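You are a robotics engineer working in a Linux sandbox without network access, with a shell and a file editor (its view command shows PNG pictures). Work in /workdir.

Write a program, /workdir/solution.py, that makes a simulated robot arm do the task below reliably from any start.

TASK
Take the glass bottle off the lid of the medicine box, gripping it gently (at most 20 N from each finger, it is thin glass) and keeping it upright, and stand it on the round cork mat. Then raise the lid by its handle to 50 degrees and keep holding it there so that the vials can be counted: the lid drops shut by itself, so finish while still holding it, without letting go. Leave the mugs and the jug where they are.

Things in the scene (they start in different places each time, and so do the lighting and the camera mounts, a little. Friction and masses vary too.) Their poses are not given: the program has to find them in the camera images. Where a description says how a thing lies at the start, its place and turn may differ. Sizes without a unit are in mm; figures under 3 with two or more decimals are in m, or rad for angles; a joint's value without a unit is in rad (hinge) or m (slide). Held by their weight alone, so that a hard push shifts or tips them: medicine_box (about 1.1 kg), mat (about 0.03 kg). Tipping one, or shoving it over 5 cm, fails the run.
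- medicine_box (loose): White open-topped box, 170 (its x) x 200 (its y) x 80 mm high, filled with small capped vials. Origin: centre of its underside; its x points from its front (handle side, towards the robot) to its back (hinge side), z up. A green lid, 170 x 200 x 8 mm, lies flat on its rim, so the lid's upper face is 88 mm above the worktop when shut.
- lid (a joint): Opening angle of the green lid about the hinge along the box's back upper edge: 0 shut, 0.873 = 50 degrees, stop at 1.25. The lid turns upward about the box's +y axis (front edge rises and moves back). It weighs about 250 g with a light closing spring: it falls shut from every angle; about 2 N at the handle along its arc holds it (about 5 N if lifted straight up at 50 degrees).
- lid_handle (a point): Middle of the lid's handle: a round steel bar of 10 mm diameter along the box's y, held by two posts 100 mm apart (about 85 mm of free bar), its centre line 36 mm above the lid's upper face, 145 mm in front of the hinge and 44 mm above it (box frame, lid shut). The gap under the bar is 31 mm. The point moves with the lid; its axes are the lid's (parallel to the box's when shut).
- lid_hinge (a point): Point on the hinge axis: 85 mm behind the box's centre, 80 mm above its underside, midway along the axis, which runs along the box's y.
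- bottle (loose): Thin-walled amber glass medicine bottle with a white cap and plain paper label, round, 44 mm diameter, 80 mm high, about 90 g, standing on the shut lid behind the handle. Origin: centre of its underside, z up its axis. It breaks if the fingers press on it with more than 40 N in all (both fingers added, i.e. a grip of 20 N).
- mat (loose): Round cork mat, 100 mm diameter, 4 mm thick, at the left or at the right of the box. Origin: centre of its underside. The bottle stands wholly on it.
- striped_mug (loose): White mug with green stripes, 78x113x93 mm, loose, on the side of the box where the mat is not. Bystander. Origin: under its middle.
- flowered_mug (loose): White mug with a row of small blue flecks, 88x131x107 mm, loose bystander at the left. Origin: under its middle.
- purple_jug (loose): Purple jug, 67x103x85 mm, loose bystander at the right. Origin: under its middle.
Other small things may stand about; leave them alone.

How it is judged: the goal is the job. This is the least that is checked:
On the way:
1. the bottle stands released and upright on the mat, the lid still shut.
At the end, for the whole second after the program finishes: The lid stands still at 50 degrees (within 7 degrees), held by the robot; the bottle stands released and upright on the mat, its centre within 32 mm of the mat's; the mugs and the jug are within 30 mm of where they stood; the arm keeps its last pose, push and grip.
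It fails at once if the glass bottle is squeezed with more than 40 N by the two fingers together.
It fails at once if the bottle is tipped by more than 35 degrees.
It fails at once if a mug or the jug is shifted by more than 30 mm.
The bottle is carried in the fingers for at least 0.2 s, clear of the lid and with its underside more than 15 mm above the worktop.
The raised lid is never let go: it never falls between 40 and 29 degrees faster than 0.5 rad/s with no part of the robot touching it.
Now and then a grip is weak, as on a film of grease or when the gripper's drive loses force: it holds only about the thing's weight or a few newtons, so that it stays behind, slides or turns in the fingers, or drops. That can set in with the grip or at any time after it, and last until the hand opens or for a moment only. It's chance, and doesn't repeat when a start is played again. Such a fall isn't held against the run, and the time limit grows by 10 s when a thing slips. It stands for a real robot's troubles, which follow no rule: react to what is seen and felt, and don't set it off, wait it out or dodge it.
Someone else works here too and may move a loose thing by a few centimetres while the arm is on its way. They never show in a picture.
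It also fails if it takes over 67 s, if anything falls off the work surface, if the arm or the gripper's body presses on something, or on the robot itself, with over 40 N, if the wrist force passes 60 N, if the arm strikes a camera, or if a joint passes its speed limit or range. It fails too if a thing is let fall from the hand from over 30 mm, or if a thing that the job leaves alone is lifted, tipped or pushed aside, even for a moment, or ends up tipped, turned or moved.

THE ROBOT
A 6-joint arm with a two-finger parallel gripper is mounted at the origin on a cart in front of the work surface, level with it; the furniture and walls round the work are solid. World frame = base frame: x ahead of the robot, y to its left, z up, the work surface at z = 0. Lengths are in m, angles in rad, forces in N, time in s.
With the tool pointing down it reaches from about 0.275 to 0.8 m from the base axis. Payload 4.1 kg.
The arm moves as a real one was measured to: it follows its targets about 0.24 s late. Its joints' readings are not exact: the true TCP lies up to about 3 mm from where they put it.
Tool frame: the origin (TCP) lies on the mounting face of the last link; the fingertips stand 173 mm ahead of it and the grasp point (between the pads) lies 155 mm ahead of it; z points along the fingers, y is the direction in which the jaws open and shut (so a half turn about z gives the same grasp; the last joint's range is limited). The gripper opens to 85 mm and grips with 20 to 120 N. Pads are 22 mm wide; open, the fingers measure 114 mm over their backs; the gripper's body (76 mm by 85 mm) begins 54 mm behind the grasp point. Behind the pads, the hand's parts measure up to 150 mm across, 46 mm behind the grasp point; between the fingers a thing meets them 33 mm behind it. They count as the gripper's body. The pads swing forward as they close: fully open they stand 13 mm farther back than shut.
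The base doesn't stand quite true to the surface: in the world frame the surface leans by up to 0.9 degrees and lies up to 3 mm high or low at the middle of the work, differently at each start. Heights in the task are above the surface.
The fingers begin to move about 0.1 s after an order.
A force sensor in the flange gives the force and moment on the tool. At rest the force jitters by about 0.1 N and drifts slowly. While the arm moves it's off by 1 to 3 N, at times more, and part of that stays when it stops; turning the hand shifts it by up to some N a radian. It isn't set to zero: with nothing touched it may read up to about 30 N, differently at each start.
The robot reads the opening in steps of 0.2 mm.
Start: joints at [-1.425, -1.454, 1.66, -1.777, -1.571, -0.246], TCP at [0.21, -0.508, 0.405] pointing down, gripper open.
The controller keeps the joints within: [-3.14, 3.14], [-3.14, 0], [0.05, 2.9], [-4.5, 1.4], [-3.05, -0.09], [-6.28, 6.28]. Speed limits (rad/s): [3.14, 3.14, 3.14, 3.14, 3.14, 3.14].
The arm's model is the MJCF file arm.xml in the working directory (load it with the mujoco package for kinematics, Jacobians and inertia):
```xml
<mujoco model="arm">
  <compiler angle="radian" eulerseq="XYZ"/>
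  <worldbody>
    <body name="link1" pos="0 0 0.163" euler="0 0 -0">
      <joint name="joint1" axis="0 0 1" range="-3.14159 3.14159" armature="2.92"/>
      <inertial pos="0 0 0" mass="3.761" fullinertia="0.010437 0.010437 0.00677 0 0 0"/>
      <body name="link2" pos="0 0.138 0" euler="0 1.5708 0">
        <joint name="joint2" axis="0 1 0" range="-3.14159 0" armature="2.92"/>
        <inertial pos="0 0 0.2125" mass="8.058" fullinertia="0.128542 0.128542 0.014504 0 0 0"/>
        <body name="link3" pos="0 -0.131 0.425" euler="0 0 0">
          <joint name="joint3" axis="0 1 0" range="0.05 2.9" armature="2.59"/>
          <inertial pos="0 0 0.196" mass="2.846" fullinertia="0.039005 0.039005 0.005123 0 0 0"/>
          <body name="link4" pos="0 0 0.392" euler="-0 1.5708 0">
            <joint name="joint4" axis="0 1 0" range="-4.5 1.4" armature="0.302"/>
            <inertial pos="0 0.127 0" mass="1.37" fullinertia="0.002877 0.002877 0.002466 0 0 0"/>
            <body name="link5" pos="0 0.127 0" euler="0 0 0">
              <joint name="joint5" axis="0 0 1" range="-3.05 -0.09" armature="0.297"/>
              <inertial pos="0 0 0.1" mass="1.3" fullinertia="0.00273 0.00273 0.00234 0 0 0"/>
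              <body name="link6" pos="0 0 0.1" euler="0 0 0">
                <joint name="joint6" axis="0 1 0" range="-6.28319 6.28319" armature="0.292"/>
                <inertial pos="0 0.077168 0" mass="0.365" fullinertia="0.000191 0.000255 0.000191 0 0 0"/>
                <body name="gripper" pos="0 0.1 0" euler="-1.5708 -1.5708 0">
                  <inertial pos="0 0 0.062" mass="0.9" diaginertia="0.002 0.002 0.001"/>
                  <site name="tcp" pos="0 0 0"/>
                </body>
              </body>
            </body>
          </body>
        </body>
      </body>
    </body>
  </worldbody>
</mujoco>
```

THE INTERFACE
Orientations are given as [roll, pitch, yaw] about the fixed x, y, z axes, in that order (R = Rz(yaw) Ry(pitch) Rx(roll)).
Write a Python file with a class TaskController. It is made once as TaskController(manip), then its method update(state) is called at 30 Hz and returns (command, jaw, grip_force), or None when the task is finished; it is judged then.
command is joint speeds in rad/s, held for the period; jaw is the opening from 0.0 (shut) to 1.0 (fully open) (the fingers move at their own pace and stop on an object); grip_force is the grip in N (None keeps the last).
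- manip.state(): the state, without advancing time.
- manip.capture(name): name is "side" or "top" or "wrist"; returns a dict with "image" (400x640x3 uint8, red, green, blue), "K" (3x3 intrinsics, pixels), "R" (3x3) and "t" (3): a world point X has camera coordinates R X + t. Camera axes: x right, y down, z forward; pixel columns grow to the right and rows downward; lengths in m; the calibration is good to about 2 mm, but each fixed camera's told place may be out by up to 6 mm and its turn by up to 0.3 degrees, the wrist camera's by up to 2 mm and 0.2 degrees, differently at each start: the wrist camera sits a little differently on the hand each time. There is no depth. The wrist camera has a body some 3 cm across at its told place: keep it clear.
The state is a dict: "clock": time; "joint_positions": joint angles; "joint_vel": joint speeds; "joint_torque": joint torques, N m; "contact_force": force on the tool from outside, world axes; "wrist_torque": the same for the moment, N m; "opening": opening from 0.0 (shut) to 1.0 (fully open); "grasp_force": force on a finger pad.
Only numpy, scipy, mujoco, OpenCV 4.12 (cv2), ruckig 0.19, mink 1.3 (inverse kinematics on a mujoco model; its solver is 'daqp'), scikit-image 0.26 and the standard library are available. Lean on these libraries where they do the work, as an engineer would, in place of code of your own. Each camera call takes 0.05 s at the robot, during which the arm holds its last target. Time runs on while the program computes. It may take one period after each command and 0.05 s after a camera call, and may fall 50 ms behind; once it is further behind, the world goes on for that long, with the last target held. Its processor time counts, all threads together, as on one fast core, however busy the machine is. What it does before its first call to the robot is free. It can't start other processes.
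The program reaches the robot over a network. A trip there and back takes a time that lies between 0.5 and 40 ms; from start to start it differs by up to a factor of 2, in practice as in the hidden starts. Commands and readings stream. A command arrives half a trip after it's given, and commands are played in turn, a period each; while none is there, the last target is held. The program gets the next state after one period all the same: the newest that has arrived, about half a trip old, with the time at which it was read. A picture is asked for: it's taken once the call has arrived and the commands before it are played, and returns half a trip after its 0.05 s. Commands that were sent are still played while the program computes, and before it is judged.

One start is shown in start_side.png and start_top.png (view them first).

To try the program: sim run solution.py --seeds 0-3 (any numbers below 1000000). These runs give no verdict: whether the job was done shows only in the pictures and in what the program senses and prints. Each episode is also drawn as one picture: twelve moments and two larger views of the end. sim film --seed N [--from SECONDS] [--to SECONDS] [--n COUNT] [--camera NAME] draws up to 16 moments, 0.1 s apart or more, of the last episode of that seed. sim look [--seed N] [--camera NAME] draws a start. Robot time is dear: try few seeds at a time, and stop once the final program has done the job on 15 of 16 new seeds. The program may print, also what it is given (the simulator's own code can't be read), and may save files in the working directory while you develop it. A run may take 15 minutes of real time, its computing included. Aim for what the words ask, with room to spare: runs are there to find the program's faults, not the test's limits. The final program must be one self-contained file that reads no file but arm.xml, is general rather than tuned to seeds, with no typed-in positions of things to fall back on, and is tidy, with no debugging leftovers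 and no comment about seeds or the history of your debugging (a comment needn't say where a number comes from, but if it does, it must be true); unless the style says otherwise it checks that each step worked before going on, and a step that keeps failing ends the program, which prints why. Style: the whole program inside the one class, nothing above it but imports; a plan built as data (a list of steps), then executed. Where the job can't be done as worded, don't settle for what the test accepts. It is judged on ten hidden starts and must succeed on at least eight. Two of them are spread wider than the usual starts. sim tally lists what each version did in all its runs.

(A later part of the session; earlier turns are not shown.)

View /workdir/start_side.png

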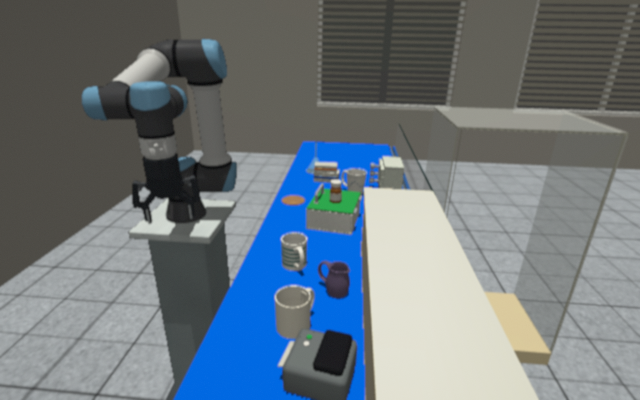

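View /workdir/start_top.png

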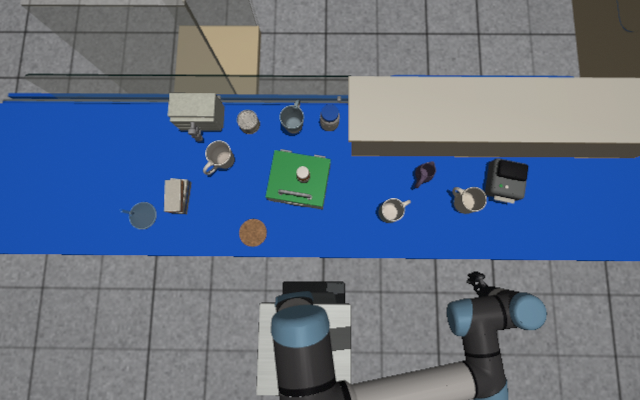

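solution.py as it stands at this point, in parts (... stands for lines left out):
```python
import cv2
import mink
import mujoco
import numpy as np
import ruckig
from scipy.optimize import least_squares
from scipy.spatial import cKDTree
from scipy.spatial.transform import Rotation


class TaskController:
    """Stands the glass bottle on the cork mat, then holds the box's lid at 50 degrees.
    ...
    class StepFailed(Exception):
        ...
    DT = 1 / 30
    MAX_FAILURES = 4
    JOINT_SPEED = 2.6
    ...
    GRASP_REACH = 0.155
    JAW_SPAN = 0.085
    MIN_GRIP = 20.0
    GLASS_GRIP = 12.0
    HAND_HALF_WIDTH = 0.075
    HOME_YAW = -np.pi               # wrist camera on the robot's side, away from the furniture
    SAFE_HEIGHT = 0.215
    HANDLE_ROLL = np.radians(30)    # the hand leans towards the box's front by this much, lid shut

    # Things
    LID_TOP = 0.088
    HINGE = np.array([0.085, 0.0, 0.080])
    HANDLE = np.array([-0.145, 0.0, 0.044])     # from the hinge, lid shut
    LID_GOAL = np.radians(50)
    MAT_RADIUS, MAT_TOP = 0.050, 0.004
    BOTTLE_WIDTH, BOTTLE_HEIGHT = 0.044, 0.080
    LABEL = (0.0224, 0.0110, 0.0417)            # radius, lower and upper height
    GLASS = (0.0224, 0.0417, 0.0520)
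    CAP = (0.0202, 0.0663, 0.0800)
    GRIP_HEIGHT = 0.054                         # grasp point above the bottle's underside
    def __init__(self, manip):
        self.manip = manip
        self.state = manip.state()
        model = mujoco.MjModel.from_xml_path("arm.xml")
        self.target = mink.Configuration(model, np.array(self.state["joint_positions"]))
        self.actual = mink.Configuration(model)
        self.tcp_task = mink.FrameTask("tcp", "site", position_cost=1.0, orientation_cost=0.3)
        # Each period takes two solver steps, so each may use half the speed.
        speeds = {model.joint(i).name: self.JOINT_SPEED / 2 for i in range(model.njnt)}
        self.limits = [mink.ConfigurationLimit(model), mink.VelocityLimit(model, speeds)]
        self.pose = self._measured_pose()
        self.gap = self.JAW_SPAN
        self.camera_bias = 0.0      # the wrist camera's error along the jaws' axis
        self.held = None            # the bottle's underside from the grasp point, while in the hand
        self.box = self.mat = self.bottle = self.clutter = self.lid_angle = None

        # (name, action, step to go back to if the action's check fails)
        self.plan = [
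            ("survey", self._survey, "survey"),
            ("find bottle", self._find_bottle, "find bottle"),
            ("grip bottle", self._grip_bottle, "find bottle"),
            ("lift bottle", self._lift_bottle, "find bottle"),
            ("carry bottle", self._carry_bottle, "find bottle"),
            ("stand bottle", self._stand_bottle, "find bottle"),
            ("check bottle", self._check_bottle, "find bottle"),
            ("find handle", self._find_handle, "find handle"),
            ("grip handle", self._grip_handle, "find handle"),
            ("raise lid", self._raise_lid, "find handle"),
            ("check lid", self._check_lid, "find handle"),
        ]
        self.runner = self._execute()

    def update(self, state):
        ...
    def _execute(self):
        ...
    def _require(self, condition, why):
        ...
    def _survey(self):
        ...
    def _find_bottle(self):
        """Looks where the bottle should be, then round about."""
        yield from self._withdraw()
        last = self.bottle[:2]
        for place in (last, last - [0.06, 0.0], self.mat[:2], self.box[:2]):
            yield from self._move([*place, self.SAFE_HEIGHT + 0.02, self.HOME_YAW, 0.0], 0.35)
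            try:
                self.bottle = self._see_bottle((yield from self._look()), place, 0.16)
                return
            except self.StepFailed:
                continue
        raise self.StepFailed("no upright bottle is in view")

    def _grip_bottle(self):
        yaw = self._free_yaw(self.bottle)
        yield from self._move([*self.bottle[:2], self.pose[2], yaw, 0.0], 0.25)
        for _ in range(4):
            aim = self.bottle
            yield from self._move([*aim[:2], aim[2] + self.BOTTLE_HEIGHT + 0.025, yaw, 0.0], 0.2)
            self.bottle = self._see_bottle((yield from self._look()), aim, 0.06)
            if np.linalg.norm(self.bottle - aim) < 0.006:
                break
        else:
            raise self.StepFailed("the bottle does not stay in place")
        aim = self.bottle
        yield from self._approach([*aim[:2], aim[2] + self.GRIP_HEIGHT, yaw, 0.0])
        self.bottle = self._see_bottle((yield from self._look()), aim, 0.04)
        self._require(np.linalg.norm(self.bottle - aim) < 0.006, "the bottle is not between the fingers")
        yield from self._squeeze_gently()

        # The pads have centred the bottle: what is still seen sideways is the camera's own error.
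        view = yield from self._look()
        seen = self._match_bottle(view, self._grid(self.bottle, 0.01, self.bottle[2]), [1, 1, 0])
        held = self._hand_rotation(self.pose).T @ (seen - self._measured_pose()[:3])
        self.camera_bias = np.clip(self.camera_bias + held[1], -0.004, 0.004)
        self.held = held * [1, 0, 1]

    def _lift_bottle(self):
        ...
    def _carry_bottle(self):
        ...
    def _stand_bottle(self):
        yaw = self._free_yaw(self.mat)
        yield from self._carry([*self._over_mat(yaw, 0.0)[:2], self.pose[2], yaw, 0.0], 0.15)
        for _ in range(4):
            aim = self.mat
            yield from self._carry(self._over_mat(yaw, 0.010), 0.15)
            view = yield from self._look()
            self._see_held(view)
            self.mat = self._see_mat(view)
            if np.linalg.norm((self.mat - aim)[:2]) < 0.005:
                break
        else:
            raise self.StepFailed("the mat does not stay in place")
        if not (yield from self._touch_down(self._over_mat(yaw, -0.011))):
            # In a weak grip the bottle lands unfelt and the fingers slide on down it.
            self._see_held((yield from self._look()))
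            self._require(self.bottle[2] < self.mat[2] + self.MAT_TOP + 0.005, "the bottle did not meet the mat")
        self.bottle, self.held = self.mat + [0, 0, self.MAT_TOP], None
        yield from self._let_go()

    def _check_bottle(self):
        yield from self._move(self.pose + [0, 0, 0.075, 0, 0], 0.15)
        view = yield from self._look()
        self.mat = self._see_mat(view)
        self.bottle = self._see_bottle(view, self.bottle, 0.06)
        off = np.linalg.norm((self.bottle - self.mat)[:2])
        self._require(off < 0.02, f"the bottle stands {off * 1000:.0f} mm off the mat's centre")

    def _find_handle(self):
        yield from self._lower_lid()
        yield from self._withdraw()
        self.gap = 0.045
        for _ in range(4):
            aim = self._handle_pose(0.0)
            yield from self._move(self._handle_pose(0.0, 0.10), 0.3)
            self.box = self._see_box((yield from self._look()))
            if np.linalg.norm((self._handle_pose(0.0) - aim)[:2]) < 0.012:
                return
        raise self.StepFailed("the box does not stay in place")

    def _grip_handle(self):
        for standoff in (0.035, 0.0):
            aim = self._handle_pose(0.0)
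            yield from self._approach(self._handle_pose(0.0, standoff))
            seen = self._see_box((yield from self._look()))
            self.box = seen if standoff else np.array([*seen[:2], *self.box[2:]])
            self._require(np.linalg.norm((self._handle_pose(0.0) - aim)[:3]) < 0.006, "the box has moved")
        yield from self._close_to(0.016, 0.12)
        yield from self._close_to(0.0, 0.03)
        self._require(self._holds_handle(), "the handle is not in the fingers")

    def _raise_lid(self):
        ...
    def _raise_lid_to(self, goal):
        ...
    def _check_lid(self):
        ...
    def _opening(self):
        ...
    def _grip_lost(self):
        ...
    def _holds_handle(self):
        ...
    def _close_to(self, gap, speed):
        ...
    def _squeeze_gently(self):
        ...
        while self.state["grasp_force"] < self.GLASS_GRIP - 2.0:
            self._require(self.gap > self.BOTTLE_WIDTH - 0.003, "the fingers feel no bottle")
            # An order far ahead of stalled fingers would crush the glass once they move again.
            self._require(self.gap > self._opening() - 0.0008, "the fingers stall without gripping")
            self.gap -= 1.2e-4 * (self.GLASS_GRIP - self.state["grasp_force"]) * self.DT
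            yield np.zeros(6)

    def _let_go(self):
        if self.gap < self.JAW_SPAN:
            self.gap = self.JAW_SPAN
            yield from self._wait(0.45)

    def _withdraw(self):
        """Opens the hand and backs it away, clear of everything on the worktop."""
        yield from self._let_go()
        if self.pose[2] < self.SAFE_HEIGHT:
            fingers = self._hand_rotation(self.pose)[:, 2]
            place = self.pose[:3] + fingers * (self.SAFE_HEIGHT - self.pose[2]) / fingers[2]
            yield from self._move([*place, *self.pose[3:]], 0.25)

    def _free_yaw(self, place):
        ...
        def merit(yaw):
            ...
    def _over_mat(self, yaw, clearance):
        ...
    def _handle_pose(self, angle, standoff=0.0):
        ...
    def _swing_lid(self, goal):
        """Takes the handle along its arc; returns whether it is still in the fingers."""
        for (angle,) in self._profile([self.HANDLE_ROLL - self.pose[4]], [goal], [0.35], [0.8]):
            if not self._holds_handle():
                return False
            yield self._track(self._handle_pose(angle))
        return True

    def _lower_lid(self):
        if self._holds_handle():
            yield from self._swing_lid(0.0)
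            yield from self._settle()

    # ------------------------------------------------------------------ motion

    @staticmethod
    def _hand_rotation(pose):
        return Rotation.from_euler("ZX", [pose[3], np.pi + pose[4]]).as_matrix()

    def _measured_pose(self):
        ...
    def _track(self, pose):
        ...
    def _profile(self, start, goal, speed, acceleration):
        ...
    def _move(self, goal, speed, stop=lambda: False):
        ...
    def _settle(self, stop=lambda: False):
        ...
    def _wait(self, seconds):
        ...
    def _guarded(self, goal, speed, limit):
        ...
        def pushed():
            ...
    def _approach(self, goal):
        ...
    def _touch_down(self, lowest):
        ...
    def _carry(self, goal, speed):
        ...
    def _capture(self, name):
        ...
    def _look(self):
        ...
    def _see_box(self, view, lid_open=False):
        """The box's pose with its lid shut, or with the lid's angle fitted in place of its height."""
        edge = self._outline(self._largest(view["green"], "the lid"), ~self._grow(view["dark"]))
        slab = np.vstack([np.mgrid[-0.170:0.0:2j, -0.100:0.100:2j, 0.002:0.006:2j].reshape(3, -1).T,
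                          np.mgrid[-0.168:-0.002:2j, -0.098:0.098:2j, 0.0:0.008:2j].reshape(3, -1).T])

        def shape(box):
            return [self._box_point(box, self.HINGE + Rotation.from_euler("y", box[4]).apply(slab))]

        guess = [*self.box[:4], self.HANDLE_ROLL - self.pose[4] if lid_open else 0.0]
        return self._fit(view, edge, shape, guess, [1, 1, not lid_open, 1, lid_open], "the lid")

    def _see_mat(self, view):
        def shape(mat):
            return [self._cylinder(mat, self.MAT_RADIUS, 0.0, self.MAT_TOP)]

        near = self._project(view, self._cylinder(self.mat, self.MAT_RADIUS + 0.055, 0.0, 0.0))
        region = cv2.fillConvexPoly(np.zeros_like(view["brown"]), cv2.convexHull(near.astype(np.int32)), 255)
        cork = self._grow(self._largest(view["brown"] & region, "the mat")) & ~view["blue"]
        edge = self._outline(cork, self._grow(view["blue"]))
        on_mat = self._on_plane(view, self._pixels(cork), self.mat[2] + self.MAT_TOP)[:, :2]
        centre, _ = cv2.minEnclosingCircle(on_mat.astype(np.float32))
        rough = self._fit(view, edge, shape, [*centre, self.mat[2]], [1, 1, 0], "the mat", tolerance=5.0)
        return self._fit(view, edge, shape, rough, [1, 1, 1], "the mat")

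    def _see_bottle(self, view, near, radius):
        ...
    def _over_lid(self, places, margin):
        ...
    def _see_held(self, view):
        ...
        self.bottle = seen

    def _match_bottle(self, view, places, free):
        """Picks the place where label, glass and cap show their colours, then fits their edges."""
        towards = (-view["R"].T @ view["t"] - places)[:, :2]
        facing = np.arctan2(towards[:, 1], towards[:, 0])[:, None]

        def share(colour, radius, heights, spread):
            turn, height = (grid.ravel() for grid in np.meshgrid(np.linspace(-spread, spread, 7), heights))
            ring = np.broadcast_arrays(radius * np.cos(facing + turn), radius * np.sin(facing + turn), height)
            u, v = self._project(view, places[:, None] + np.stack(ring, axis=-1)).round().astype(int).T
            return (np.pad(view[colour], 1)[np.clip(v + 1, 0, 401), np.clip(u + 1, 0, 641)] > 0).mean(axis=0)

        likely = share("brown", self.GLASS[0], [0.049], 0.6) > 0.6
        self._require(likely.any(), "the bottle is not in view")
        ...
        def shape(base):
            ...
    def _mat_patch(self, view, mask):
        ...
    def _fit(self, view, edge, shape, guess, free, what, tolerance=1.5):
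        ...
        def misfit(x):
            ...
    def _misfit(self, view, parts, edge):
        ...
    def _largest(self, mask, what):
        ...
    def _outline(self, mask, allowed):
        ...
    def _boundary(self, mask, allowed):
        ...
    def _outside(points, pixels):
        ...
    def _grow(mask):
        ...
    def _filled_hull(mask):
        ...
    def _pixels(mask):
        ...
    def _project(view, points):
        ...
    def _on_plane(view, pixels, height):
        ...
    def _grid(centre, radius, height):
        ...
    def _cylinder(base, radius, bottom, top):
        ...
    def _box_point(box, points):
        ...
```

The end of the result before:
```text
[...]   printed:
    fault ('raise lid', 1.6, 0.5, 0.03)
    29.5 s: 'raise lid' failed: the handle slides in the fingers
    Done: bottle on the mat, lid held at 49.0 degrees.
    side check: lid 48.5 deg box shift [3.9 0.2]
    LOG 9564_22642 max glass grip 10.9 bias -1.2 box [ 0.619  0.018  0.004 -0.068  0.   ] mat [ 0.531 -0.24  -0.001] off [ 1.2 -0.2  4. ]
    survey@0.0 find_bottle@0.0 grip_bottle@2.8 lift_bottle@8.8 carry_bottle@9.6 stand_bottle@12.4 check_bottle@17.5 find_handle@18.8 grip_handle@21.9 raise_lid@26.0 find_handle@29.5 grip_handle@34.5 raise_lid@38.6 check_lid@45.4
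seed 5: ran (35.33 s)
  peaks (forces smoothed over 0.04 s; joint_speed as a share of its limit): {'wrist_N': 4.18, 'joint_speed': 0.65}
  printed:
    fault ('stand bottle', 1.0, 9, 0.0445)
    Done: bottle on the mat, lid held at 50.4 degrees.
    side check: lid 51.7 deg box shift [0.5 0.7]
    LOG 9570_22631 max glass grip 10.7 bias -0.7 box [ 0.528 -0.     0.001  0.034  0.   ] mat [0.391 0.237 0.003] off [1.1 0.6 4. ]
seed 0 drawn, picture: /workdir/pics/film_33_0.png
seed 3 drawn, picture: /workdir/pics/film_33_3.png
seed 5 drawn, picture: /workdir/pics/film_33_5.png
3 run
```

```bash
cd /workdir; python - <<'E'
s=open('solution.py').read()
def rep(a,b):
    global s
    assert s.count(a)==1,a
    s=s.replace(a,b)
def between(a,b,new):
    global s
    i=s.index(a);j=s.index(b,i);s=s[:i]+new+s[j:]
between('''        for _ in range(4):
            aim = self.mat''','''        if not (yield from self._touch_down(self._over_mat''','''        yield from self._carry(self._over_mat(yaw, 0.010), 0.15)
        view = yield from self._look()
        self._see_held(view)
        aim, self.mat = self.mat, self._see_mat(view)
        self._require(np.linalg.norm((self.mat - aim)[:2]) < 0.006, "the mat has moved")
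''')
rep('''None
        yield from self._let_go()
''','''None
        yield from self._set_gap(self.BOTTLE_WIDTH + 0.02)
''')
between("    def _let_go","        if self.pose[2] < self.SAFE",'''    def _set_gap(self, gap):
        if gap != self.gap:
            self.gap = gap
            yield from self._wait(0.45)

    def _withdraw(self, gap):
        """Sets the jaws' gap and backs the hand away, clear of everything on the worktop."""
        yield from self._set_gap(gap)
''')
rep('''        yield from self._withdraw()
        last''','''        yield from self._withdraw(self.JAW_SPAN)
        last''')
rep('''        yield from self._withdraw()
        self.gap = 0.045
''','''        yield from self._withdraw(self.HANDLE_GAP)
''')
rep('''    HANDLE_ROLL =''','''    HANDLE_GAP = 0.034              # narrow enough for the lower finger to stay off the lid
    HANDLE_ROLL =''')
rep('''        return self._fit(view, edge, shape, guess, [1, 1, not lid_open, 1, lid_open], "the lid")
''','''        box = self._fit(view, edge, shape, guess, [1, 1, not lid_open, 1, lid_open], "the lid")
        self._require(abs(box[2]) < self.WORKTOP_PLAY, "the lid is not at its height")
        return box
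''')
rep('''        return self._fit(view, edge, shape, rough, [1, 1, 1], "the mat")
''','''        mat = self._fit(view, edge, shape, rough, [1, 1, 1], "the mat")
        self._require(abs(mat[2]) < self.WORKTOP_PLAY, "the mat is not on the worktop")
        return mat
''')
rep('''    # Things
''','''    # Things
    WORKTOP_PLAY = 0.02             # a thing seen farther than this from z = 0 was seen wrongly
''')
rep('''            self.box = seen if standoff''','''            # From close up the far edge is hidden, so only the place is taken from the last look.
            self.box = seen if standoff''')
rep('''    def _find_handle(self):
        yield from self._lower_lid()
''','''    def _find_handle(self):
        if self._holds_handle():    # on a new try, shut the lid before letting go
            yield from self._swing_lid(0.0)
            yield from self._settle()
''')
between("    def _lower_lid","    # ------------------------------------------------------------------ motion","")
rep('''            u, v = self._project(view, places[:, None] + np.stack(ring, axis=-1)).round().astype(int).T
            return (np.pad(view[colour], 1)[np.clip(v + 1, 0, 401), np.clip(u + 1, 0, 641)] > 0).mean(axis=0)
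''','''            u, v = self._project(view, places[:, None] + np.stack(ring, axis=-1)).T
            return (map_coordinates(view[colour], [v, u], order=0) > 0).mean(axis=0)
''')
rep("from scipy.optimize","from scipy.ndimage import map_coordinates\nfrom scipy.optimize")
rep('''        def share(colour, radius, heights, spread):
''','''        def share(colour, radius, heights, spread):
            """For each place, how much of some arcs on the camera's side has a colour."""
''')
open('solution.py','w').write(s)
E
OMP_NUM_THREADS=1 python dev/off.py > dev/off.txt; grep -c '!!' dev/off.txt; grep '!!' dev/off.txt | grep -v 'find bottle'|cut -c1-150; grep RES dev/off.txt; cat solution.py; awk 'length>120' solution.py
```

```text
26
   carry bottle mat [ 0.4429 -0.3281 -0.0002] 20ms !! the bottle is not in view held None 1ms
   carry bottle mat [ 0.3784 -0.2767  0.0034] 36ms !! the bottle is not in view held None 0ms
   raise lid !! the lid does not look as expected box None 21ms
RES ('the bottle', 3.0) [0.6939 1.1146 1.9915 2.0972]
RES ('the mat', 5.0) [0.3394 0.6001 0.8828 0.8909]
RES ('the mat', None) [0.2792 0.3384 0.385  0.3856]
RES ('the lid', None) [0.3763 0.6745 0.9622 1.0539]
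import cv2
import mink
import mujoco
import numpy as np
import ruckig
from scipy.ndimage import map_coordinates
from scipy.optimize import least_squares
from scipy.spatial import cKDTree
from scipy.spatial.transform import Rotation


class TaskController:
    """Stands the glass bottle on the cork mat, then holds the box's lid at 50 degrees.

    A hand pose is [x, y, z, yaw, roll] of the grasp point. The yaw is the heading of the side
    that carries the wrist camera; the roll is about that heading, 0 for straight down.
    A box pose is [x, y, z, yaw, lid angle]. Steps are generators of joint speeds.
    """

    class StepFailed(Exception):
        """A step's check did not pass."""

    DT = 1 / 30
    MAX_FAILURES = 4
    JOINT_SPEED = 2.6

    # Hand
    GRASP_REACH = 0.155
    JAW_SPAN = 0.085
    MIN_GRIP = 20.0
    GLASS_GRIP = 12.0
    HAND_HALF_WIDTH = 0.075
    HOME_YAW = -np.pi               # wrist camera on the robot's side, away from the furniture
    SAFE_HEIGHT = 0.215
    HANDLE_GAP = 0.034              # narrow enough for the lower finger to stay off the lid
    HANDLE_ROLL = np.radians(30)    # the hand leans towards the box's front by this much, lid shut

    # Things
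    WORKTOP_PLAY = 0.02             # a thing seen farther than this from z = 0 was seen wrongly
    LID_TOP = 0.088
    HINGE = np.array([0.085, 0.0, 0.080])
    HANDLE = np.array([-0.145, 0.0, 0.044])     # from the hinge, lid shut
    LID_GOAL = np.radians(50)
    MAT_RADIUS, MAT_TOP = 0.050, 0.004
    BOTTLE_WIDTH, BOTTLE_HEIGHT = 0.044, 0.080
    LABEL = (0.0224, 0.0110, 0.0417)            # radius, lower and upper height
    GLASS = (0.0224, 0.0417, 0.0520)
    CAP = (0.0202, 0.0663, 0.0800)
    GRIP_HEIGHT = 0.054                         # grasp point above the bottle's underside

    def __init__(self, manip):
        self.manip = manip
        self.state = manip.state()
        model = mujoco.MjModel.from_xml_path("arm.xml")
        self.target = mink.Configuration(model, np.array(self.state["joint_positions"]))
        self.actual = mink.Configuration(model)
        self.tcp_task = mink.FrameTask("tcp", "site", position_cost=1.0, orientation_cost=0.3)
        # Each period takes two solver steps, so each may use half the speed.
        speeds = {model.joint(i).name: self.JOINT_SPEED / 2 for i in range(model.njnt)}
        self.limits = [mink.ConfigurationLimit(model), mink.VelocityLimit(model, speeds)]
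        self.pose = self._measured_pose()
        self.gap = self.JAW_SPAN
        self.camera_bias = 0.0      # the wrist camera's error along the jaws' axis
        self.held = None            # the bottle's underside from the grasp point, while in the hand
        self.box = self.mat = self.bottle = self.clutter = self.lid_angle = None

        # (name, action, step to go back to if the action's check fails)
        self.plan = [
            ("survey", self._survey, "survey"),
            ("find bottle", self._find_bottle, "find bottle"),
            ("grip bottle", self._grip_bottle, "find bottle"),
            ("lift bottle", self._lift_bottle, "find bottle"),
            ("carry bottle", self._carry_bottle, "find bottle"),
            ("stand bottle", self._stand_bottle, "find bottle"),
            ("check bottle", self._check_bottle, "find bottle"),
            ("find handle", self._find_handle, "find handle"),
            ("grip handle", self._grip_handle, "find handle"),
            ("raise lid", self._raise_lid, "find handle"),
            ("check lid", self._check_lid, "find handle"),
        ]
        self.runner = self._execute()

    def update(self, state):
        self.state = state
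        speeds = next(self.runner, None)
        if speeds is None:
            return None
        return speeds, self.gap / self.JAW_SPAN, self.MIN_GRIP

    def _execute(self):
        names = [name for name, _, _ in self.plan]
        failures = dict.fromkeys(names, 0)
        index = 0
        while index < len(self.plan):
            name, action, retry_from = self.plan[index]
            try:
                yield from action()
                index += 1
            except self.StepFailed as why:
                failures[name] += 1
                print(f"{self.state['clock']:.1f} s: '{name}' failed: {why}")
                if failures[name] >= self.MAX_FAILURES:
                    print(f"Giving up: '{name}' keeps failing.")
                    return
                # With the bottle still in the hand, going back further would drop it.
                index = names.index(retry_from if self.held is None else "carry bottle")
        print(f"Done: bottle on the mat, lid held at {np.degrees(self.lid_angle):.1f} degrees.")

    def _require(self, condition, why):
        if not condition:
            raise self.StepFailed(why)

    # ------------------------------------------------------------------ steps

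    def _survey(self):
        """Rough places of box and mat, and a map of everything else, from the top camera."""
        yield from self._wait(self.DT)
        view = self._capture("top")
        worktop = self._filled_hull(self._largest(view["blue"], "the worktop"))
        lid = self._largest(view["green"] & worktop, "the lid")
        on_lid = self._on_plane(view, self._pixels(lid), self.LID_TOP)[:, :2]
        centre, size, degrees = cv2.minAreaRect(on_lid.astype(np.float32))
        self._require(np.allclose(sorted(size), (0.17, 0.20), atol=0.025), "the lid has the wrong size")
        yaw = np.radians(degrees + (90 if size[0] > size[1] else 0))
        self.box = np.array([*centre, 0.0, (yaw + np.pi / 2) % np.pi - np.pi / 2, 0.0])
        self.bottle = self._box_point(self.box, [0.0, 0.0, self.LID_TOP])

        mat, self.mat = self._mat_patch(view, view["brown"] & worktop)
        known = cv2.dilate(mat | self._filled_hull(lid), np.ones((5, 5)))
        others = cv2.morphologyEx(worktop & ~view["blue"] & ~known, cv2.MORPH_OPEN, np.ones((5, 5)))
        self.clutter = self._on_plane(view, self._pixels(others), self.LID_TOP)[:, :2]

    def _find_bottle(self):
        """Looks where the bottle should be, then round about."""
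        yield from self._withdraw(self.JAW_SPAN)
        last = self.bottle[:2]
        for place in (last, last - [0.06, 0.0], self.mat[:2], self.box[:2]):
            yield from self._move([*place, self.SAFE_HEIGHT + 0.02, self.HOME_YAW, 0.0], 0.35)
            try:
                self.bottle = self._see_bottle((yield from self._look()), place, 0.16)
                return
            except self.StepFailed:
                continue
        raise self.StepFailed("no upright bottle is in view")

    def _grip_bottle(self):
        yaw = self._free_yaw(self.bottle)
        yield from self._move([*self.bottle[:2], self.pose[2], yaw, 0.0], 0.25)
        for _ in range(4):
            aim = self.bottle
            yield from self._move([*aim[:2], aim[2] + self.BOTTLE_HEIGHT + 0.025, yaw, 0.0], 0.2)
            self.bottle = self._see_bottle((yield from self._look()), aim, 0.06)
            if np.linalg.norm(self.bottle - aim) < 0.006:
                break
        else:
            raise self.StepFailed("the bottle does not stay in place")
        aim = self.bottle
        yield from self._approach([*aim[:2], aim[2] + self.GRIP_HEIGHT, yaw, 0.0])
        self.bottle = self._see_bottle((yield from self._look()), aim, 0.04)
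        self._require(np.linalg.norm(self.bottle - aim) < 0.006, "the bottle is not between the fingers")
        yield from self._squeeze_gently()

        # The pads have centred the bottle: what is still seen sideways is the camera's own error.
        view = yield from self._look()
        seen = self._match_bottle(view, self._grid(self.bottle, 0.01, self.bottle[2]), [1, 1, 0])
        held = self._hand_rotation(self.pose).T @ (seen - self._measured_pose()[:3])
        self.camera_bias = np.clip(self.camera_bias + held[1], -0.004, 0.004)
        self.held = held * [1, 0, 1]

    def _lift_bottle(self):
        """A short lift shows whether the grip holds while the bottle can't fall far."""
        start, depth = self.pose, self.held[2]
        yield from self._move(start + [0, 0, 0.012, 0, 0], 0.08)
        self._see_held((yield from self._look()))
        slide = self.held[2] - depth
        if slide > 0.004 or self.state["grasp_force"] < self.GLASS_GRIP / 3:
            yield from self._touch_down(start + [0, 0, np.clip(slide, 0.0, 0.012), 0, 0])
            self.held = None
            raise self.StepFailed("the grip on the bottle is weak")

    def _carry_bottle(self):
        """From the lid the way leads over the box's centre, which keeps it off the furniture."""
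        via = self.box[:2] if self._over_lid(self.pose[None, :3], 0.0)[0] else self.pose[:2]
        height = self.box[2] + self.HINGE[2] + self.HANDLE[2] + 0.025 + self.held[2]
        yield from self._carry([*via, height, *self.pose[3:]], 0.15)
        yield from self._carry([*self.mat[:2], height, self._free_yaw(self.mat), 0.0], 0.22)
        view = yield from self._look()
        self._see_held(view)
        self.mat = self._see_mat(view)

    def _stand_bottle(self):
        yaw = self._free_yaw(self.mat)
        yield from self._carry([*self._over_mat(yaw, 0.0)[:2], self.pose[2], yaw, 0.0], 0.15)
        yield from self._carry(self._over_mat(yaw, 0.010), 0.15)
        view = yield from self._look()
        self._see_held(view)
        aim, self.mat = self.mat, self._see_mat(view)
        self._require(np.linalg.norm((self.mat - aim)[:2]) < 0.006, "the mat has moved")
        if not (yield from self._touch_down(self._over_mat(yaw, -0.011))):
            # In a weak grip the bottle lands unfelt and the fingers slide on down it.
            self._see_held((yield from self._look()))
            self._require(self.bottle[2] < self.mat[2] + self.MAT_TOP + 0.005, "the bottle did not meet the mat")
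        self.bottle, self.held = self.mat + [0, 0, self.MAT_TOP], None
        yield from self._set_gap(self.BOTTLE_WIDTH + 0.02)

    def _check_bottle(self):
        yield from self._move(self.pose + [0, 0, 0.075, 0, 0], 0.15)
        view = yield from self._look()
        self.mat = self._see_mat(view)
        self.bottle = self._see_bottle(view, self.bottle, 0.06)
        off = np.linalg.norm((self.bottle - self.mat)[:2])
        self._require(off < 0.02, f"the bottle stands {off * 1000:.0f} mm off the mat's centre")

    def _find_handle(self):
        if self._holds_handle():    # on a new try, shut the lid before letting go
            yield from self._swing_lid(0.0)
            yield from self._settle()
        yield from self._withdraw(self.HANDLE_GAP)
        for _ in range(4):
            aim = self._handle_pose(0.0)
            yield from self._move(self._handle_pose(0.0, 0.10), 0.3)
            self.box = self._see_box((yield from self._look()))
            if np.linalg.norm((self._handle_pose(0.0) - aim)[:2]) < 0.012:
                return
        raise self.StepFailed("the box does not stay in place")

    def _grip_handle(self):
        for standoff in (0.035, 0.0):
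            aim = self._handle_pose(0.0)
            yield from self._approach(self._handle_pose(0.0, standoff))
            seen = self._see_box((yield from self._look()))
            # From close up the far edge is hidden, so only the place is taken from the last look.
            self.box = seen if standoff else np.array([*seen[:2], *self.box[2:]])
            self._require(np.linalg.norm((self._handle_pose(0.0) - aim)[:3]) < 0.006, "the box has moved")
        yield from self._close_to(0.016, 0.12)
        yield from self._close_to(0.0, 0.03)
        self._require(self._holds_handle(), "the handle is not in the fingers")

    def _raise_lid(self):
        """In stages, since a handle sliding in the fingers shows only in the pictures."""
        for goal in self.LID_GOAL * np.array([0.3, 0.6, 0.8, 1.0]):
            yield from self._raise_lid_to(goal)
        error = self.lid_angle - self.LID_GOAL
        if abs(error) > np.radians(1.5):
            yield from self._raise_lid_to(self.LID_GOAL - error)

    def _raise_lid_to(self, goal):
        self._require((yield from self._swing_lid(goal)), "the handle slipped out")
        seen = self._see_box((yield from self._look()), lid_open=True)
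        self.lid_angle = seen[4]
        self._require(abs(self.lid_angle - goal) < np.radians(4), "the handle slides in the fingers")
        self._require(np.linalg.norm((seen - self.box)[:2]) < 0.010, "the box is being dragged")

    def _check_lid(self):
        yield from self._wait(0.5)
        angle = self._see_box((yield from self._look()), lid_open=True)[4]
        self._require(self._holds_handle(), "the handle slipped out")
        self._require(abs(angle - self.lid_angle) < np.radians(1), "the lid does not stand still")
        self._require(abs(angle - self.LID_GOAL) < np.radians(3), "the lid stands at the wrong angle")

    # ------------------------------------------------------------------ hand

    def _opening(self):
        return self.state["opening"] * self.JAW_SPAN

    def _grip_lost(self):
        return self.state["grasp_force"] < 1.0

    def _holds_handle(self):
        return self.gap == 0.0 and self._opening() > 0.005

    def _close_to(self, gap, speed):
        while self.gap > gap:
            self.gap = max(self.gap - speed * self.DT, gap)
            yield np.zeros(6)
        yield from self._wait(0.23)

    def _squeeze_gently(self):
        """The weakest grip on offer is the glass's limit, so the force is set by the jaws' gap."""
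        yield from self._close_to(self.BOTTLE_WIDTH + 0.010, 0.12)
        yield from self._close_to(self.BOTTLE_WIDTH + 0.0008, 0.025)
        while self.state["grasp_force"] < self.GLASS_GRIP - 2.0:
            self._require(self.gap > self.BOTTLE_WIDTH - 0.003, "the fingers feel no bottle")
            # An order far ahead of stalled fingers would crush the glass once they move again.
            self._require(self.gap > self._opening() - 0.0008, "the fingers stall without gripping")
            self.gap -= 1.2e-4 * (self.GLASS_GRIP - self.state["grasp_force"]) * self.DT
            yield np.zeros(6)

    def _set_gap(self, gap):
        if gap != self.gap:
            self.gap = gap
            yield from self._wait(0.45)

    def _withdraw(self, gap):
        """Sets the jaws' gap and backs the hand away, clear of everything on the worktop."""
        yield from self._set_gap(gap)
        if self.pose[2] < self.SAFE_HEIGHT:
< truncated lines 306-339 >
..., [0.8]):
            if not self._holds_handle():
                return False
            yield self._track(self._handle_pose(angle))
        return True

    # ------------------------------------------------------------------ motion

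    @staticmethod
    def _hand_rotation(pose):
        return Rotation.from_euler("ZX", [pose[3], np.pi + pose[4]]).as_matrix()

    def _measured_pose(self):
        self.actual.update(np.array(self.state["joint_positions"]))
        tcp = self.actual.get_transform_frame_to_world("tcp", "site")
        axes = tcp.rotation().as_matrix()
        place = tcp.translation() + self.GRASP_REACH * axes[:, 2]
        return np.array([*place, np.arctan2(axes[1, 0], axes[0, 0]), -np.arcsin(axes[2, 1])])

    def _track(self, pose):
        """The joint speeds that take the arm's target to a pose in one period."""
        axes = self._hand_rotation(pose)
        tcp = pose[:3] - self.GRASP_REACH * axes[:, 2]
        self.tcp_task.set_target(mink.SE3.from_rotation_and_translation(mink.SO3.from_matrix(axes), tcp))
        before = self.target.q
        for _ in range(2):
            step = mink.solve_ik(self.target, [self.tcp_task], self.DT, "daqp", damping=1e-6, limits=self.limits)
            self.target.integrate_inplace(step, self.DT)
        self.pose = np.array(pose)
        return (self.target.q - before) / self.DT

    def _profile(self, start, goal, speed, acceleration):
        """A jerk-limited straight line, one point per period."""
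        order = ruckig.InputParameter(len(start))
        order.current_position, order.target_position = list(start), list(goal)
        order.max_velocity, order.max_acceleration = speed, acceleration
        order.max_jerk = [8 * a for a in acceleration]
        order.synchronization = ruckig.Synchronization.Phase
        path = ruckig.Trajectory(len(start))
        ruckig.Ruckig(len(start)).calculate(order, path)
        for time in np.arange(self.DT, path.duration + self.DT, self.DT):
            yield np.array(path.at_time(min(time, path.duration))[0])

    def _move(self, goal, speed, stop=lambda: False):
        """Moves in a straight line; returns True if `stop` cut the move short."""
        for pose in self._profile(self.pose, goal, [speed] * 3 + [1.2, 0.6], [0.8] * 3 + [4.0, 2.0]):
            if stop():
                return True
            yield self._track(pose)
        return False

    def _settle(self, stop=lambda: False):
        """Waits for the arm to catch up with its target; returns True if `stop` came first."""
        for _ in range(30):
            if stop():
                return True
            if np.abs(self.target.q - self.state["joint_positions"]).max() < 0.001:
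                break
            yield self._track(self.pose)
        return False

    def _wait(self, seconds):
        for _ in range(round(seconds / self.DT)):
            yield np.zeros(6)

    def _guarded(self, goal, speed, limit):
        """Moves down until something pushes back, then takes the lagging arm's target back."""
        yield from self._settle()
        rest = self.state["contact_force"][2]

        def pushed():
            return self.state["contact_force"][2] - rest > limit

        touched = (yield from self._move(goal, speed, pushed)) or (yield from self._settle(pushed))
        if touched:
            for pose in np.linspace(self.pose, [*self._measured_pose()[:3], *self.pose[3:]], 3)[1:]:
                yield self._track(pose)
        return touched

    def _approach(self, goal):
        self._require(not (yield from self._guarded(goal, 0.06, 7.0)), "the hand met something on its way")

    def _touch_down(self, lowest):
        touched = yield from self._guarded(lowest, 0.007, 2.5)
        yield from self._wait(0.3)
        return touched

    def _carry(self, goal, speed):
        """A move that stops to look for the bottle if the fingers no longer feel it."""
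        if (yield from self._move(goal, speed, self._grip_lost)):
            yield from self._wait(0.2)
            self._see_held((yield from self._look()))
            yield from self._move(goal, speed)

    # ------------------------------------------------------------------ vision

    def _capture(self, name):
        """A picture's calibration and its colour masks. Ratios of channels ignore shadows."""
        view = dict(self.manip.capture(name))
        red, green, blue = cv2.split(view["image"].astype(np.float32))
        masks = {
            "green": green - np.maximum(red, blue) > 0.12 * green + 5,
            "blue": (blue - red > 0.35 * blue + 25) & (blue > green),
            "brown": (0.75 * green + 0.25 * blue < 0.87 * red - 3) & (red > 1.12 * blue),
            "dark": np.maximum(green, np.maximum(red, blue)) < 45,
        }
        masks["pale"] = ~np.any(list(masks.values()), axis=0)
        view.update({colour: mask.astype(np.uint8) * 255 for colour, mask in masks.items()})
        if name == "wrist":
            view["t"] = view["t"] + view["R"] @ self._hand_rotation(self.pose)[:, 1] * self.camera_bias
        return view

    def _look(self):
        yield from self._settle()
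        return self._capture("wrist")

    def _see_box(self, view, lid_open=False):
        """The box's pose with its lid shut, or with the lid's angle fitted in place of its height."""
        edge = self._outline(self._largest(view["green"], "the lid"), ~self._grow(view["dark"]))
        slab = np.vstack([np.mgrid[-0.170:0.0:2j, -0.100:0.100:2j, 0.002:0.006:2j].reshape(3, -1).T,
                          np.mgrid[-0.168:-0.002:2j, -0.098:0.098:2j, 0.0:0.008:2j].reshape(3, -1).T])

        def shape(box):
            return [self._box_point(box, self.HINGE + Rotation.from_euler("y", box[4]).apply(slab))]

        guess = [*self.box[:4], self.HANDLE_ROLL - self.pose[4] if lid_open else 0.0]
        box = self._fit(view, edge, shape, guess, [1, 1, not lid_open, 1, lid_open], "the lid")
        self._require(abs(box[2]) < self.WORKTOP_PLAY, "the lid is not at its height")
        return box

    def _see_mat(self, view):
        def shape(mat):
            return [self._cylinder(mat, self.MAT_RADIUS, 0.0, self.MAT_TOP)]

        near = self._project(view, self._cylinder(self.mat, self.MAT_RADIUS + 0.055, 0.0, 0.0))
        region = cv2.fillConvexPoly(np.zeros_like(view["brown"]), cv2.convexHull(near.astype(np.int32)), 255)
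        cork = self._grow(self._largest(view["brown"] & region, "the mat")) & ~view["blue"]
        edge = self._outline(cork, self._grow(view["blue"]))
        on_mat = self._on_plane(view, self._pixels(cork), self.mat[2] + self.MAT_TOP)[:, :2]
        centre, _ = cv2.minEnclosingCircle(on_mat.astype(np.float32))
        rough = self._fit(view, edge, shape, [*centre, self.mat[2]], [1, 1, 0], "the mat", tolerance=5.0)
        mat = self._fit(view, edge, shape, rough, [1, 1, 1], "the mat")
        self._require(abs(mat[2]) < self.WORKTOP_PLAY, "the mat is not on the worktop")
        return mat

    def _see_bottle(self, view, near, radius):
        """The upright bottle's underside, on whichever of lid, mat and worktop it stands."""
        if self._over_lid(self.pose[None, :3], 0.01)[0]:
            self.box = self._see_box(view)
        places = self._grid(near, radius, self.mat[2])
        places[np.linalg.norm((places - self.mat)[:, :2], axis=1) < self.MAT_RADIUS, 2] += self.MAT_TOP
        places[self._over_lid(places, 0.0), 2] = self.box[2] + self.LID_TOP
        return self._match_bottle(view, places, [1, 1, 0])

    def _over_lid(self, places, margin):
        local = Rotation.from_euler("z", -self.box[3]).apply(places - self.box[:3])
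        return (np.abs(local[:, :2]) < np.array([0.085, 0.1]) + margin).all(axis=1)

    def _see_held(self, view):
        """Notes how far the bottle has slid in the fingers, or that it is gone."""
        pose = self._measured_pose()
        self.bottle = pose[:3] + self._hand_rotation(pose) @ self.held
        places = self.bottle - np.arange(-0.014, 0.035, 0.001)[:, None] * [0, 0, 1]
        try:
            seen = self._match_bottle(view, places, [0, 0, 1])
        except self.StepFailed:
            if not self._grip_lost():
                raise
            self.held = None
            raise self.StepFailed("the bottle slipped out") from None
        self.held[2] += self.bottle[2] - seen[2]
        self.bottle = seen

    def _match_bottle(self, view, places, free):
        """Picks the place where label, glass and cap show their colours, then fits their edges."""
        towards = (-view["R"].T @ view["t"] - places)[:, :2]
        facing = np.arctan2(towards[:, 1], towards[:, 0])[:, None]

        def share(colour, radius, heights, spread):
            """For each place, how much of some arcs on the camera's side has a colour."""
            turn, height = (grid.ravel() for grid in np.meshgrid(np.linspace(-spread, spread, 7), heights))
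            ring = np.broadcast_arrays(radius * np.cos(facing + turn), radius * np.sin(facing + turn), height)
            u, v = self._project(view, places[:, None] + np.stack(ring, axis=-1)).T
            return (map_coordinates(view[colour], [v, u], order=0) > 0).mean(axis=0)

        likely = share("brown", self.GLASS[0], [0.049], 0.6) > 0.6
        self._require(likely.any(), "the bottle is not in view")
        places, facing = places[likely], facing[likely]
        score = (share("brown", self.GLASS[0], [0.046, 0.051, 0.056], 0.9)
                 * share("pale", self.LABEL[0], [0.020, 0.028, 0.036], 0.8)
                 * share("pale", self.CAP[0] - 0.002, [0.070, 0.078], 2.7))
        self._require(score.max() > 0.45, "the bottle is not in view")
        best = places[score.argmax()]
        guess = places[(score > 0.9 * score.max()) & (np.linalg.norm(places - best, axis=1) < 0.01)].mean(axis=0)

        def shape(base):
            return [self._cylinder(base, *part) for part in (self.LABEL, self.GLASS, self.CAP)]

        pale = cv2.morphologyEx(view["pale"], cv2.MORPH_OPEN, np.ones((3, 3)))
        coloured = view["brown"] | view["green"] | view["blue"]
        edge = self._boundary(pale, self._grow(coloured) & ~self._grow(view["dark"]))
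        low, high = np.percentile(self._project(view, np.vstack(shape(guess))), [0, 100], axis=0)
        edge = edge[((edge > low - 8) & (edge < high + 8)).all(axis=1)]
        edge = edge[np.abs(self._misfit(view, shape(guess), edge)) < 8]
        return self._fit(view, edge, shape, guess, free, "the bottle", tolerance=3.0)

    def _mat_patch(self, view, mask):
        """The largest patch of a mask that is as wide as the mat, and its place."""
        count, labels, stats, _ = cv2.connectedComponentsWithStats(mask)
        for label in sorted(range(1, count), key=lambda i: -stats[i, cv2.CC_STAT_AREA])[:10]:
            patch = cv2.inRange(labels, label, label)
            points = self._on_plane(view, self._pixels(patch), self.MAT_TOP)[:, :2].astype(np.float32)
            centre, radius = cv2.minEnclosingCircle(points)
            if abs(radius - self.MAT_RADIUS) < 0.01 and cv2.contourArea(cv2.convexHull(points)) > 2 * radius ** 2:
                return patch, np.array([*centre, 0.0])
        raise self.StepFailed("the mat is not in view")

    def _fit(self, view, edge, shape, guess, free, what, tolerance=1.5):
        """Varies the free entries of `guess` until the shape's silhouettes meet the edge points."""
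        self._require(len(edge) > 30, f"too little of {what} is in view")
        values, free = np.array(guess, float), np.array(free, bool)
        edge = edge[::1 + len(edge) // 300]

        def misfit(x):
            values[free] = x
            return self._misfit(view, shape(values), edge)

        x = values[free]
        for scale in (5.0, 1.0):
            x = least_squares(misfit, x, loss="cauchy", f_scale=scale, x_scale=0.01, ftol=1e-4, max_nfev=25).x
        self._require(np.percentile(np.abs(misfit(x)), 60) < tolerance, f"{what} does not look as expected")
        return values

    def _misfit(self, view, parts, edge):
        """Each edge point's signed distance from the nearest silhouette of some convex parts."""
        distances = np.array([self._outside(self._project(view, part), edge) for part in parts])
        return distances[np.abs(distances).argmin(axis=0), np.arange(len(edge))]

    def _largest(self, mask, what):
        count, labels, stats, _ = cv2.connectedComponentsWithStats(mask)
        areas = stats[1:, cv2.CC_STAT_AREA]
        self._require(count > 1 and areas.max() > 200, f"{what} is not in view")
        label = 1 + int(areas.argmax())
        return cv2.inRange(labels, label, label)

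    def _outline(self, mask, allowed):
        """A convex patch's edge points, without those at dents, where something hides it."""
        edge = self._boundary(mask, allowed)
        return edge[self._outside(cv2.convexHull(cv2.findNonZero(mask))[:, 0], edge) > -1.0]

    def _boundary(self, mask, allowed):
        """The points midway between a mask's pixels and their neighbours outside it."""
        across = self._pixels((mask[:, 1:] ^ mask[:, :-1]) & allowed[:, 1:]) + [0.5, 0.0]
        down = self._pixels((mask[1:] ^ mask[:-1]) & allowed[1:]) + [0.0, 0.5]
        return np.vstack([across, down])

    @staticmethod
    def _outside(points, pixels):
        """Signed distance of pixels from the convex hull of points."""
        hull = points[cv2.convexHull(points.astype(np.float32), returnPoints=False)[:, 0]]
        sides = np.roll(hull, -1, axis=0) - hull
        normals = sides[:, ::-1] * [1, -1] / np.linalg.norm(sides, axis=1, keepdims=True)
        return (pixels @ normals.T - (normals * hull).sum(axis=1)).max(axis=1)

    @staticmethod
    def _grow(mask):
        return cv2.dilate(mask, np.ones((3, 3)))

    @staticmethod
    def _filled_hull(mask):
        return cv2.fillConvexPoly(np.zeros_like(mask), cv2.convexHull(cv2.findNonZero(mask)), 255)

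    @staticmethod
    def _pixels(mask):
        return np.argwhere(mask)[:, ::-1]

    @staticmethod
    def _project(view, points):
        rays = (points @ view["R"].T + view["t"]) @ view["K"].T
        return rays[..., :2] / rays[..., 2:]

    @staticmethod
    def _on_plane(view, pixels, height):
        eye = -view["R"].T @ view["t"]
        rays = np.c_[pixels, np.ones(len(pixels))] @ np.linalg.inv(view["K"]).T @ view["R"]
        return eye + rays * (height - eye[2]) / rays[:, 2:]

    @staticmethod
    def _grid(centre, radius, height):
        return np.mgrid[-radius:radius:0.002, -radius:radius:0.002, 0:1].reshape(3, -1).T + [*centre[:2], height]

    @staticmethod
    def _cylinder(base, radius, bottom, top):
        turn = np.linspace(0, 2 * np.pi, 40, endpoint=False)
        rim = base + radius * np.c_[np.cos(turn), np.sin(turn), 0 * turn]
        return np.vstack([rim + [0, 0, bottom], rim + [0, 0, top]])

    @staticmethod
    def _box_point(box, points):
        return box[:3] + Rotation.from_euler("z", box[3]).apply(points)
```

```bash
cd /workdir; python - <<'E'
s=open('solution.py').read()
def rep(a,b):
    global s
    assert s.count(a)==1,a
    s=s.replace(a,b)
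def between(a,b,new):
    global s
    i=s.index(a);j=s.index(b,i);s=s[:i]+new+s[j:]
between("        via = self.box[:2]","        yield from self._carry([*self.mat[:2]",'''        height = self.box[2] + self.HINGE[2] + self.HANDLE[2] + 0.025 + self.held[2]
        yield from self._carry([*self.pose[:2], height, *self.pose[3:]], 0.15)
        if self._over_lid(self.pose[:3]):
            yield from self._carry([*self.box[:2], *self.pose[2:]], 0.15)
''')
rep('''            self._see_held((yield from self._look()))
            yield from self._move(goal, speed)
''','''            self._see_held((yield from self._look()))
            if self.bottle[2] < self._support(self.bottle) + 0.005:
                self.held = None
                raise self.StepFailed("the bottle slid down and stands again")
            yield from self._move(goal, speed)
''')
between("        if self._over_lid(self.pose[None, :3], 0.01)","    def _see_held",'''        if self._over_lid(self.pose[:3]):
            self.box = self._see_box(view)
        places = self._grid(near, radius)
        places[:, 2] = self._support(places)
        return self._match_bottle(view, places, [1, 1, 0])

    def _support(self, places):
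        """The height of the lid, the mat or the worktop under places."""
        on_mat = np.linalg.norm((places - self.mat)[..., :2], axis=-1) < self.MAT_RADIUS
        return np.where(self._over_lid(places), self.box[2] + self.LID_TOP, self.mat[2] + self.MAT_TOP * on_mat)

    def _over_lid(self, places):
        local = Rotation.from_euler("z", -self.box[3]).apply(places - self.box[:3])
        return (np.abs(local[..., :2]) < [0.085, 0.1]).all(axis=-1)

''')
rep("self._grid(self.bottle, 0.01, self.bottle[2])","self._grid(self.bottle, 0.01)")
rep("def _grid(centre, radius, height):","def _grid(centre, radius):")
rep(".T + [*centre[:2], height]",".T + centre")
rep('''        last = self.bottle[:2]
        for place in (last, last - [0.06, 0.0], self.mat[:2], self.box[:2]):
            yield from self._move([*place, self''','''        for place in (self.bottle, self.bottle - [0.06, 0.0, 0.0], self.mat, self.box[:3]):
            yield from self._move([*place[:2], self''')
rep('''        self.state = state
        speeds''','''        self.state = state
        if self.gap > self.HANDLE_GAP:
            self.peak_glass_grip = max(self.peak_glass_grip, state["grasp_force"])
        speeds''')
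rep('''        self.camera_bias = 0.0 ''','''        self.peak_glass_grip = 0.0
        self.camera_bias = 0.0 ''')
rep('''        print(f"Done: bottle on the mat, lid held at {np.degrees(self.lid_angle):.1f} degrees.")
''','''        print(f"Done: bottle {self._off_centre() * 1000:.0f} mm from the mat's centre, gripped with at most "
              f"{self.peak_glass_grip:.1f} N; lid held at {np.degrees(self.lid_angle):.1f} degrees.")
''')
rep('''        off = np.linalg.norm((self.bottle - self.mat)[:2])
        self._require(off < 0.02, f"the bottle stands {off * 1000:.0f} mm off the mat's centre")
''','''        self._require(self._off_centre() < 0.02, "the bottle stands too near the mat's edge")

    def _off_centre(self):
        return np.linalg.norm((self.bottle - self.mat)[:2])
''')
open('solution.py','w').write(s)
E
OMP_NUM_THREADS=1 python dev/off.py | grep -c '!!'; sim run solution.py --seeds 100-107
```

```text
0
seed 100: ran (34.99 s)
  peaks (forces smoothed over 0.04 s; joint_speed as a share of its limit): {'wrist_N': 9.63, 'joint_speed': 0.6}
  printed:
    Done: bottle 1 mm from the mat's centre, gripped with at most 11.1 N; lid held at 50.9 degrees.
seed 101: ran (36.53 s)
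  peaks (forces smoothed over 0.04 s; joint_speed as a share of its limit): {'wrist_N': 7.93, 'joint_speed': 0.63}
  printed:
    Done: bottle 0 mm from the mat's centre, gripped with at most 11.1 N; lid held at 48.8 degrees.
seed 102: ran (35.28 s)
  peaks (forces smoothed over 0.04 s; joint_speed as a share of its limit): {'wrist_N': 11.92, 'joint_speed': 0.66}; upsets: ['mat was moved 26 mm at 11.7 s']
  printed:
    Done: bottle 1 mm from the mat's centre, gripped with at most 11.3 N; lid held at 50.7 degrees.
seed 103: ran (36.07 s)
  peaks (forces smoothed over 0.04 s; joint_speed as a share of its limit): {'wrist_N': 13.37, 'joint_speed': 0.66}; upsets: ['mat was moved 18 mm at 11.9 s']
  printed:
    Done: bottle 1 mm from the mat's centre, gripped with at most 11.3 N; lid held at 48.7 degrees.
seed 104: ran (37.09 s)
  peaks (forces smoothed over 0.04 s; joint_speed as a share of its limit): {'wrist_N': 7.4, 'joint_speed': 0.65}
  printed:
    Done: bottle 1 mm from the mat's centre, gripped with at most 11.0 N; lid held at 50.1 degrees.
seed 105: ran (36.03 s)
  peaks (forces smoothed over 0.04 s; joint_speed as a share of its limit): {'wrist_N': 7.87, 'joint_speed': 0.65}; upsets: ['mat was moved 29 mm at 12.8 s']
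  printed:
    Done: bottle 1 mm from the mat's centre, gripped with at most 10.9 N; lid held at 50.6 degrees.
seed 106: ran (35.37 s)
  peaks (forces smoothed over 0.04 s; joint_speed as a share of its limit): {'wrist_N': 13.2, 'joint_speed': 0.62}
  printed:
    Done: bottle 0 mm from the mat's centre, gripped with at most 11.7 N; lid held at 49.0 degrees.
seed 107: ran (35.58 s)
  peaks (forces smoothed over 0.04 s; joint_speed as a share of its limit): {'wrist_N': 12.26, 'joint_speed': 0.66}
  printed:
    Done: bottle 0 mm from the mat's centre, gripped with at most 11.3 N; lid held at 50.0 degrees.
seed 100 drawn, picture: /workdir/pics/film_41_100.png
seed 101 drawn, picture: /workdir/pics/film_41_101.png
seed 102 drawn, picture: /workdir/pics/film_41_102.png
seed 103 drawn, picture: /workdir/pics/film_41_103.png
seed 104 drawn, picture: /workdir/pics/film_41_104.png
seed 105 drawn, picture: /workdir/pics/film_41_105.png
seed 106 drawn, picture: /workdir/pics/film_41_106.png
seed 107 drawn, picture: /workdir/pics/film_41_107.png
8 run
Traceback (most recent call last):
  File "/workdir/dev/off.py", line 30, in <module>
    if tag in('find bottle','grip bottle','check bottle'): t('bottle',lambda:s._see_bottle(v,s.pose,.16 if tag[0]=='f' else .06))
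                                                           ~^^^^^^^^^^^^^^^^^^^^^^^^^^^^^^^^^^^^^^^^^^^^^^^^^^^^^^^^^^^^^^^^^^^^^
  File "/workdir/dev/off.py", line 19, in t
    try: r=fn()
           ~~^^
  File "/workdir/dev/off.py", line 30, in <lambda>
    if tag in('find bottle','grip bottle','check bottle'): t('bottle',lambda:s._see_bottle(v,s.pose,.16 if tag[0]=='f' else .06))
                                                                             ~~~~~~~~~~~~~^^^^^^^^^^^^^^^^^^^^^^^^^^^^^^^^^^^^^^
  File "/workdir/solution.py", line 489, in _see_bottle
    places = self._grid(near, radius)
  File "/workdir/solution.py", line 633, in _grid
    return np.mgrid[-radius:radius:0.002, -radius:radius:0.002, 0:1].reshape(3, -1).T + centre
           ~~~~~~~~~~~~~~~~~~~~~~~~~~~~~~~~~~~~~~~~~~~~~~~~~~~~~~~~~~~~~~~~~~~~~~~~~~~^~~~~~~~
ValueError: operands could not be broadcast together with shapes (25600,3) (5,)
```

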